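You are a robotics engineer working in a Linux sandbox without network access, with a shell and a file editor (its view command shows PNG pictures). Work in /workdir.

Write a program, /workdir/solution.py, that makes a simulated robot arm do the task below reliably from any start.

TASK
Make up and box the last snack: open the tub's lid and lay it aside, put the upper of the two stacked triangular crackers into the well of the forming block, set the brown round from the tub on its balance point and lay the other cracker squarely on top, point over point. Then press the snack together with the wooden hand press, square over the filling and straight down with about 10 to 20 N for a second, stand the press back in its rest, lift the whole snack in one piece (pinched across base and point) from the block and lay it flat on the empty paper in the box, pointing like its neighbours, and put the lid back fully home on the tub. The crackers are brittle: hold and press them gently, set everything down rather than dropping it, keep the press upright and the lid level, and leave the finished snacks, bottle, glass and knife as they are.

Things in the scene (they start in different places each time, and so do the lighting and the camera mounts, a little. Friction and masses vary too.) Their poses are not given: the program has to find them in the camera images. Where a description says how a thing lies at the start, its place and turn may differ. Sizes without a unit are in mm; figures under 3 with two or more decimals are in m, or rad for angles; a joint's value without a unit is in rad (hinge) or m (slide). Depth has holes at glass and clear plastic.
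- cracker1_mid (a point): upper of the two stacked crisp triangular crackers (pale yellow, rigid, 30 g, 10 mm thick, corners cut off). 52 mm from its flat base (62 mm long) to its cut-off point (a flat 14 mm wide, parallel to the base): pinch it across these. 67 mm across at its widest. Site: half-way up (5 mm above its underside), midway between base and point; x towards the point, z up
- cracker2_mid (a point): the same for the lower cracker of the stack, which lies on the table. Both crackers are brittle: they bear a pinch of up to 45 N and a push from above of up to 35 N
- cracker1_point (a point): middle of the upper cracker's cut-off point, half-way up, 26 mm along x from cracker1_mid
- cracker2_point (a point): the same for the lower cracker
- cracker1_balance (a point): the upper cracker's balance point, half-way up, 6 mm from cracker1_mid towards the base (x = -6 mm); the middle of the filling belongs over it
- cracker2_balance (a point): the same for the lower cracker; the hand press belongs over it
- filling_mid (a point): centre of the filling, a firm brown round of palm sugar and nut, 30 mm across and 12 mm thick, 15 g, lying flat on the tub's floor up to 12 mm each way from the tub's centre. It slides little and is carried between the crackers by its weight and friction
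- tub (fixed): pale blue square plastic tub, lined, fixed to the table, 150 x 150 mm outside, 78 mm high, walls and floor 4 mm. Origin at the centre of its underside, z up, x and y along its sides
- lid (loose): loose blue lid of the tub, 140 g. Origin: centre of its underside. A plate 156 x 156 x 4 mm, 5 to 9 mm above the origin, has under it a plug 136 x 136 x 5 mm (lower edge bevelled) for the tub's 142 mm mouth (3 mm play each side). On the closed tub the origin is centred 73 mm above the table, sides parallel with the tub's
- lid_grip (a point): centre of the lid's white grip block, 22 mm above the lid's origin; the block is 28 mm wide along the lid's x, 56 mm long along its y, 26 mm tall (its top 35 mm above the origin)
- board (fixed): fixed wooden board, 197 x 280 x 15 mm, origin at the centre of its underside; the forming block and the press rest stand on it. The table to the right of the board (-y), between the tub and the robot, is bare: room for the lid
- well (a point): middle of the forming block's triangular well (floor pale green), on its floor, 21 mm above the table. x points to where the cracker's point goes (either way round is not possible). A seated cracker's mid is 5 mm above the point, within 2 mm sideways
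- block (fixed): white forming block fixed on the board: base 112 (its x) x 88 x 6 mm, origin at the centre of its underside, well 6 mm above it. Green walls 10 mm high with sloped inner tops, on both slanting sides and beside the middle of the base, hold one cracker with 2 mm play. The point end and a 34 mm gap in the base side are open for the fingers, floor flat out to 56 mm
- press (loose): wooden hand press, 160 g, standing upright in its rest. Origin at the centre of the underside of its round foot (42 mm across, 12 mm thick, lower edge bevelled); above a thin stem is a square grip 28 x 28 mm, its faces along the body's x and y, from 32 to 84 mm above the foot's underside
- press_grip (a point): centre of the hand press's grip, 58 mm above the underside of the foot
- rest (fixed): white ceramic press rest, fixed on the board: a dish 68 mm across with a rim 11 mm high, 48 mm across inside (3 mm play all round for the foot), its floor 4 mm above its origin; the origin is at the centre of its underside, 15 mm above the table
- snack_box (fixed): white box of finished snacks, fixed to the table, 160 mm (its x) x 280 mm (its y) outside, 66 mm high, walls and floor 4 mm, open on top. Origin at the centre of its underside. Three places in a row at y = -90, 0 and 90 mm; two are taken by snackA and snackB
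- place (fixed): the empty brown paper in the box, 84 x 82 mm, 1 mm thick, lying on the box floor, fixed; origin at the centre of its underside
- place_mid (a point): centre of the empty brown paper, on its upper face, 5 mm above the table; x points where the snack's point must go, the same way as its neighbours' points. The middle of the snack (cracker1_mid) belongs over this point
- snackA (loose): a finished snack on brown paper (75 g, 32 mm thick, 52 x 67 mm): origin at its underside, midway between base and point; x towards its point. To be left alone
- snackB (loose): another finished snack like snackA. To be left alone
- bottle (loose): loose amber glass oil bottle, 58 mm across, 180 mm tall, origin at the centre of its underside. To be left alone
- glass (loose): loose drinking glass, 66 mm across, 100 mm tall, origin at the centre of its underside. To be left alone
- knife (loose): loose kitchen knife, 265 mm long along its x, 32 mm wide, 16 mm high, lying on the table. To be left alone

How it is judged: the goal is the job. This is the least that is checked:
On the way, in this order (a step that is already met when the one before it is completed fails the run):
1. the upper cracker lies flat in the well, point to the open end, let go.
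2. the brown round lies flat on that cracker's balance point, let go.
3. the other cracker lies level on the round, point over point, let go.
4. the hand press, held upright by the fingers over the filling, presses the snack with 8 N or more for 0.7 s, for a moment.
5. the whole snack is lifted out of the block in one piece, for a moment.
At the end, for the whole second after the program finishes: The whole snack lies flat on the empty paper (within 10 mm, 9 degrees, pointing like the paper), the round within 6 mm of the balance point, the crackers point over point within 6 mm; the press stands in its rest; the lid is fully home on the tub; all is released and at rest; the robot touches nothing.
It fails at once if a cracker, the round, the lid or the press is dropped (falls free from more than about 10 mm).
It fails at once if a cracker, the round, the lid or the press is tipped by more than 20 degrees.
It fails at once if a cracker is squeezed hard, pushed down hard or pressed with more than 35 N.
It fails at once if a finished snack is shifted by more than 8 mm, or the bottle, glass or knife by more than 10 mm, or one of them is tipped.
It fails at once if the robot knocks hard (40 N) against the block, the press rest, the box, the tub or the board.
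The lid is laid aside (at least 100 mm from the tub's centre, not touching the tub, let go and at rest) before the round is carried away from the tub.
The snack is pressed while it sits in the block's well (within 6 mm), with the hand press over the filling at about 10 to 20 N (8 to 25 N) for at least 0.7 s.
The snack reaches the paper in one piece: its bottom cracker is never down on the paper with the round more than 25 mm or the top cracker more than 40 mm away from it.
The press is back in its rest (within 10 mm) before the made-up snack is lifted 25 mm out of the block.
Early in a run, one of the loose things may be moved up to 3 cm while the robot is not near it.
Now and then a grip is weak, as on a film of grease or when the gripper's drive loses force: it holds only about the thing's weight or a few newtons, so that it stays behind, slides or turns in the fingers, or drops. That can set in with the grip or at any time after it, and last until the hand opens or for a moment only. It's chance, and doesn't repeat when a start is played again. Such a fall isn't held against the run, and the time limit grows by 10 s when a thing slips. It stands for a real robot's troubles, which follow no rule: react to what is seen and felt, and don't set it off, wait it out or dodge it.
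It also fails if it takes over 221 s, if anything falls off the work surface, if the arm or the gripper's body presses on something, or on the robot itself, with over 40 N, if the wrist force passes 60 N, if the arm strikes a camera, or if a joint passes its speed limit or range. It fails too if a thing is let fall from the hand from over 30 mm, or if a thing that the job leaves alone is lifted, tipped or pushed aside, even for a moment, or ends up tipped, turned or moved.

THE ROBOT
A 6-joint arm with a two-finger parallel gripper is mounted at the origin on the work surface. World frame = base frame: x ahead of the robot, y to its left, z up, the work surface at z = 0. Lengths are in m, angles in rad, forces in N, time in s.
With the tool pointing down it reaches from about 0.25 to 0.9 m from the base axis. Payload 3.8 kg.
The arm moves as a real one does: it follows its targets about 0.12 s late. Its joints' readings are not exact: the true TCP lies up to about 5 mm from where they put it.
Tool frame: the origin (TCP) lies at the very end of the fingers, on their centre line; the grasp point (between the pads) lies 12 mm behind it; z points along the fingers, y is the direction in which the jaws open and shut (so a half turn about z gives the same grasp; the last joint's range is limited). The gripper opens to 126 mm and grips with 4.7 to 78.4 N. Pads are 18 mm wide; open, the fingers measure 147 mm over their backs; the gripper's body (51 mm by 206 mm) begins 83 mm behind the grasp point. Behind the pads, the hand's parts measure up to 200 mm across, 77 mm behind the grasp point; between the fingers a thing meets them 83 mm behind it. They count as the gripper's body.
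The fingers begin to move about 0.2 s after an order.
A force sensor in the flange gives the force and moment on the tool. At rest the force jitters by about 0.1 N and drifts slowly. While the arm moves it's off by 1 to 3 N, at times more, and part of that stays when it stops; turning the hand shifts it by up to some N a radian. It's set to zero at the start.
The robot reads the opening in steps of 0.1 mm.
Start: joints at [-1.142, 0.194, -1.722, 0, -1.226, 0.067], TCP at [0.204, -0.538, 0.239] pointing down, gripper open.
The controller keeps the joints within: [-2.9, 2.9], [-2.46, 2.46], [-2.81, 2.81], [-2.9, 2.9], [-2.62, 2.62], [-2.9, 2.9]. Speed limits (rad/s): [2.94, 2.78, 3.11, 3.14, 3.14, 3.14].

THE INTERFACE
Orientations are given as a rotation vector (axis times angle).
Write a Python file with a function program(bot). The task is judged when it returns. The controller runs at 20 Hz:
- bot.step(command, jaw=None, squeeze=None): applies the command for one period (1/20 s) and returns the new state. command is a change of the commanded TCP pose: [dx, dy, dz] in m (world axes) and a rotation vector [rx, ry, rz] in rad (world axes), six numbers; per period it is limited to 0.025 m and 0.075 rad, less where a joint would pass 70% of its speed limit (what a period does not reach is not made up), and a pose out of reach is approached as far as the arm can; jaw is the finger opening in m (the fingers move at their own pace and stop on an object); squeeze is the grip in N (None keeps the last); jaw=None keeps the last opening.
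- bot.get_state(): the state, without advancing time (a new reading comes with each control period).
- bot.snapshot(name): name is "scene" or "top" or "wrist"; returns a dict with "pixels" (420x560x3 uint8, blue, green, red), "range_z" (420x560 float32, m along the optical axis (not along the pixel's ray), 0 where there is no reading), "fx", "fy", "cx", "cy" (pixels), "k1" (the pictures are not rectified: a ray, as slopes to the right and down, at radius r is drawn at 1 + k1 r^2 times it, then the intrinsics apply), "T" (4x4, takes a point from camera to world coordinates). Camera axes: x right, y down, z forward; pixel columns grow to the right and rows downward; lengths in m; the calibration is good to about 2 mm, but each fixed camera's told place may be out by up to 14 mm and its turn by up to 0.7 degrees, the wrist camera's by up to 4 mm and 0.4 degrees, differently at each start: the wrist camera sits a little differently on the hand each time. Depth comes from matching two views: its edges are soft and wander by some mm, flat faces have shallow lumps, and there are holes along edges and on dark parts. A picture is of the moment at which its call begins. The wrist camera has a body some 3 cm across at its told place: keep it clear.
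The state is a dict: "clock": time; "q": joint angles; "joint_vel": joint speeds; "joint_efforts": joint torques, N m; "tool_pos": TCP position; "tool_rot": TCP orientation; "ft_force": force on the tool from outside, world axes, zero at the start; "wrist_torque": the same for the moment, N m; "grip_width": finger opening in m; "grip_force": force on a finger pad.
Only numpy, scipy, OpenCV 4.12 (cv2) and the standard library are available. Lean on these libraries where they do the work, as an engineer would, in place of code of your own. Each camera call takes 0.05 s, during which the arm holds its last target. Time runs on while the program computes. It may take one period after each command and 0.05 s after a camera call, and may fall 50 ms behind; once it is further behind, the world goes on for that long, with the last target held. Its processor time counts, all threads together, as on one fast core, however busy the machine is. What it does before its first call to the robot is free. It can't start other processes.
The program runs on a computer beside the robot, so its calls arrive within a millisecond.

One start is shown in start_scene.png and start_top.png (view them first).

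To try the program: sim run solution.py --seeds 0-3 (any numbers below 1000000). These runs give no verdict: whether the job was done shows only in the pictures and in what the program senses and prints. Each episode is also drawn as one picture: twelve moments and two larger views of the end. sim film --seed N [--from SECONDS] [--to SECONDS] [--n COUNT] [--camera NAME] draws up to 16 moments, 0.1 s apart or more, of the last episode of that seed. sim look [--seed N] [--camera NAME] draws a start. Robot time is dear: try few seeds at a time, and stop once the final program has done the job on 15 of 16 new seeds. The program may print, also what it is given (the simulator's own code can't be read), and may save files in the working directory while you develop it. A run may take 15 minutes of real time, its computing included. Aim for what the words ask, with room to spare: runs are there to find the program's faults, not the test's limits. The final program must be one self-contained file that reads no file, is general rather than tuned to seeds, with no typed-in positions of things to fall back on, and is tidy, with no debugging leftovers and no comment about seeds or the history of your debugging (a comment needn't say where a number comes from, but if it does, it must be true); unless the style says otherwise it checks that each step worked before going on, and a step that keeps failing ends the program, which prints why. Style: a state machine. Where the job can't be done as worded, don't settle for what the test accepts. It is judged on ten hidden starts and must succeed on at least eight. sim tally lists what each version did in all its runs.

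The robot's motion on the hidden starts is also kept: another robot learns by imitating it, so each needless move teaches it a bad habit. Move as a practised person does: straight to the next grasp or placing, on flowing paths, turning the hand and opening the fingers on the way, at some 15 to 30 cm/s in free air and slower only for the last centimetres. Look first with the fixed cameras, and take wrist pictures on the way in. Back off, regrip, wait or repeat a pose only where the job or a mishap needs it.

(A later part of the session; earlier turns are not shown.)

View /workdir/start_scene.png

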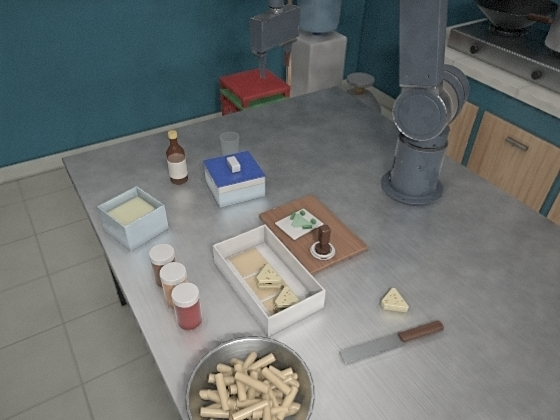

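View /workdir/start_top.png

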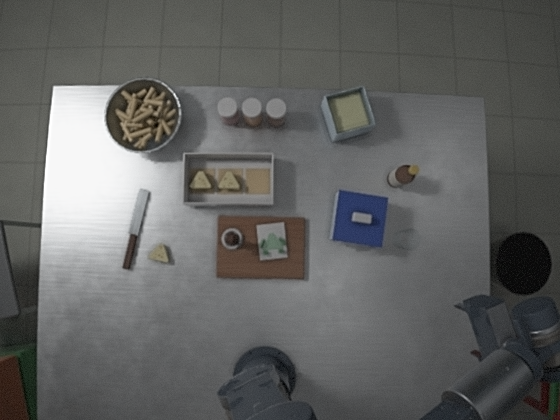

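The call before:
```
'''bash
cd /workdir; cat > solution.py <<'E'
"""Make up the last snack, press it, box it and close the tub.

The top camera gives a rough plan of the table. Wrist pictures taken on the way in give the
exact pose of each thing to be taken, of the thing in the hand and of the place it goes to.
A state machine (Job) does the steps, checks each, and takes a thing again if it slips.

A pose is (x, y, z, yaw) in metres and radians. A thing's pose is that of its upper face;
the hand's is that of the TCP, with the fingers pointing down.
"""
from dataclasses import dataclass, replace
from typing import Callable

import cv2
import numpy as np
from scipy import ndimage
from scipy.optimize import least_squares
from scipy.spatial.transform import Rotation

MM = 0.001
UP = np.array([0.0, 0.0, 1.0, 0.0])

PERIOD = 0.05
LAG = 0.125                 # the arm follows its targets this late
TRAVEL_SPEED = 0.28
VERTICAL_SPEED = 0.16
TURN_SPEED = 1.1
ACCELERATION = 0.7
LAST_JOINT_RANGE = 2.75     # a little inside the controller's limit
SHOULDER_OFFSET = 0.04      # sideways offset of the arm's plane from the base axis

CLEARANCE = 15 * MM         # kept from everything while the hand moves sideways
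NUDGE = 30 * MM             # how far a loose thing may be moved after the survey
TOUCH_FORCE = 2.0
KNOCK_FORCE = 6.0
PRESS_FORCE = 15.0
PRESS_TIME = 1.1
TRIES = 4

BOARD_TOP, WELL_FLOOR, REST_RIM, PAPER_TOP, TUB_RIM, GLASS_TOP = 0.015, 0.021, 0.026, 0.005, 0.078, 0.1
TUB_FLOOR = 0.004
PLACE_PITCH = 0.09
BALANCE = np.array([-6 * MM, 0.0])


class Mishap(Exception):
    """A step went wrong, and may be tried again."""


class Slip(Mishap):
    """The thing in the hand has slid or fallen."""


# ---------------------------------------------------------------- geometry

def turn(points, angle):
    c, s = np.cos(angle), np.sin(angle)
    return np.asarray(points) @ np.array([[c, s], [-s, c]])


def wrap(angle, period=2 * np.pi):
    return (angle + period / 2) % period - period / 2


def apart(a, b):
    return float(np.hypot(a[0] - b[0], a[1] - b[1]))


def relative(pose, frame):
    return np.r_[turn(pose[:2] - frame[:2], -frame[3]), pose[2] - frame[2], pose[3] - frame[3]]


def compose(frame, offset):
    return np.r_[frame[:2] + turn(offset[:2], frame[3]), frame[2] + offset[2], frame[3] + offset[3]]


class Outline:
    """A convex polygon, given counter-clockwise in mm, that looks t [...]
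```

View /workdir/o.png

```text
data/s0_1115.pkl 0.42 0.03 0.27 [-1.4801 -2.8455 -1.    ] 2690
    lid [ 0.5439 -0.3477  0.0813] 12
    press [ 0.4185 -0.0637  0.1002] 88
    well [0.4069 0.0851 0.021 ] 10
    stack [0.4785 0.2323 0.0187] -23
    paper [0.6265 0.1263 0.005 ] -4
data/s1_1258.pkl 0.57 0.03 0.05 [-1.6483  1.0081 -2.8   ] 2603
    lid [ 0.5378 -0.324   0.0817] 3
    press [0.4596 0.0822 0.1011] 63
    well [ 0.4316 -0.0349  0.021 ] -12
    stack [0.4336 0.3289 0.0194] -29
    paper [0.6952 0.1776 0.005 ] -3
data/t1799222327952.pkl 0.51 0.04 0.05 [ 1.2345 -0.2743  2.2   ] 2707
    lid [ 0.6181 -0.2326  0.0814] 171
    press [ 0.4134 -0.0515  0.0996] 0
    well [0.4091 0.0997 0.021 ] -10
    stack [0.4534 0.368  0.0195] 10
    paper [0.6931 0.0389 0.005 ] -3
data/t1799222328858.pkl 0.35 0.03 0.04 [ 0.8429 -0.0739 -3.1   ] 2775
    lid [ 0.5892 -0.2268  0.0811] 176
    press [0.4479 0.0977 0.1005] 2
    well [ 0.4296 -0.0125  0.021 ] 1
    stack [0.442  0.3547 0.0183] 49
    paper [0.6788 0.1098 0.005 ] -1
data/t1799222329085.pkl 0.30 0.03 0.04 [ 0.102   1.0345 -3.9   ] 3031
    lid [ 0.5758 -0.3291  0.0816] -1
    press [0.4209 0.0846 0.101 ] 20
    well [ 0.4286 -0.0554  0.021 ] -2
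    stack [0.4075 0.3323 0.0182] 23
    paper [0.6871 0.0589 0.005 ] 1
data/t1799222330234.pkl 0.30 0.03 0.05 [2.969  0.7605 0.7   ] 2854
    lid [ 0.579  -0.2477  0.0815] 170
    press [ 0.423  -0.0674  0.099 ] 70
    well [0.4305 0.1018 0.021 ] -5
    stack [0.519  0.3349 0.0195] 5
    paper [0.6826 0.1254 0.005 ] -5
data/t1799222340092.pkl 0.29 0.02 0.06 [ 0.4208 -1.193  -2.3   ] 2882
    lid [ 0.505  -0.2549  0.0816] 169
    press [0.4312 0.0707 0.099 ] 1
    well [ 0.4275 -0.0413  0.021 ] -6
    stack [0.4035 0.3644 0.0191] 10
    paper [0.6501 0.1321 0.005 ] 4
data/v1799222155735.pkl 0.74 0.02 0.04 [-2.438   0.3238 -0.9   ] 2849
    lid [ 0.5163 -0.3386  0.0822] 6
    press [0.4595 0.1083 0.1005] 59
    well [ 0.4336 -0.0183  0.021 ] -9
    stack [0.3929 0.2867 0.0193] 18
    paper [0.6417 0.2034 0.005 ] -4
```

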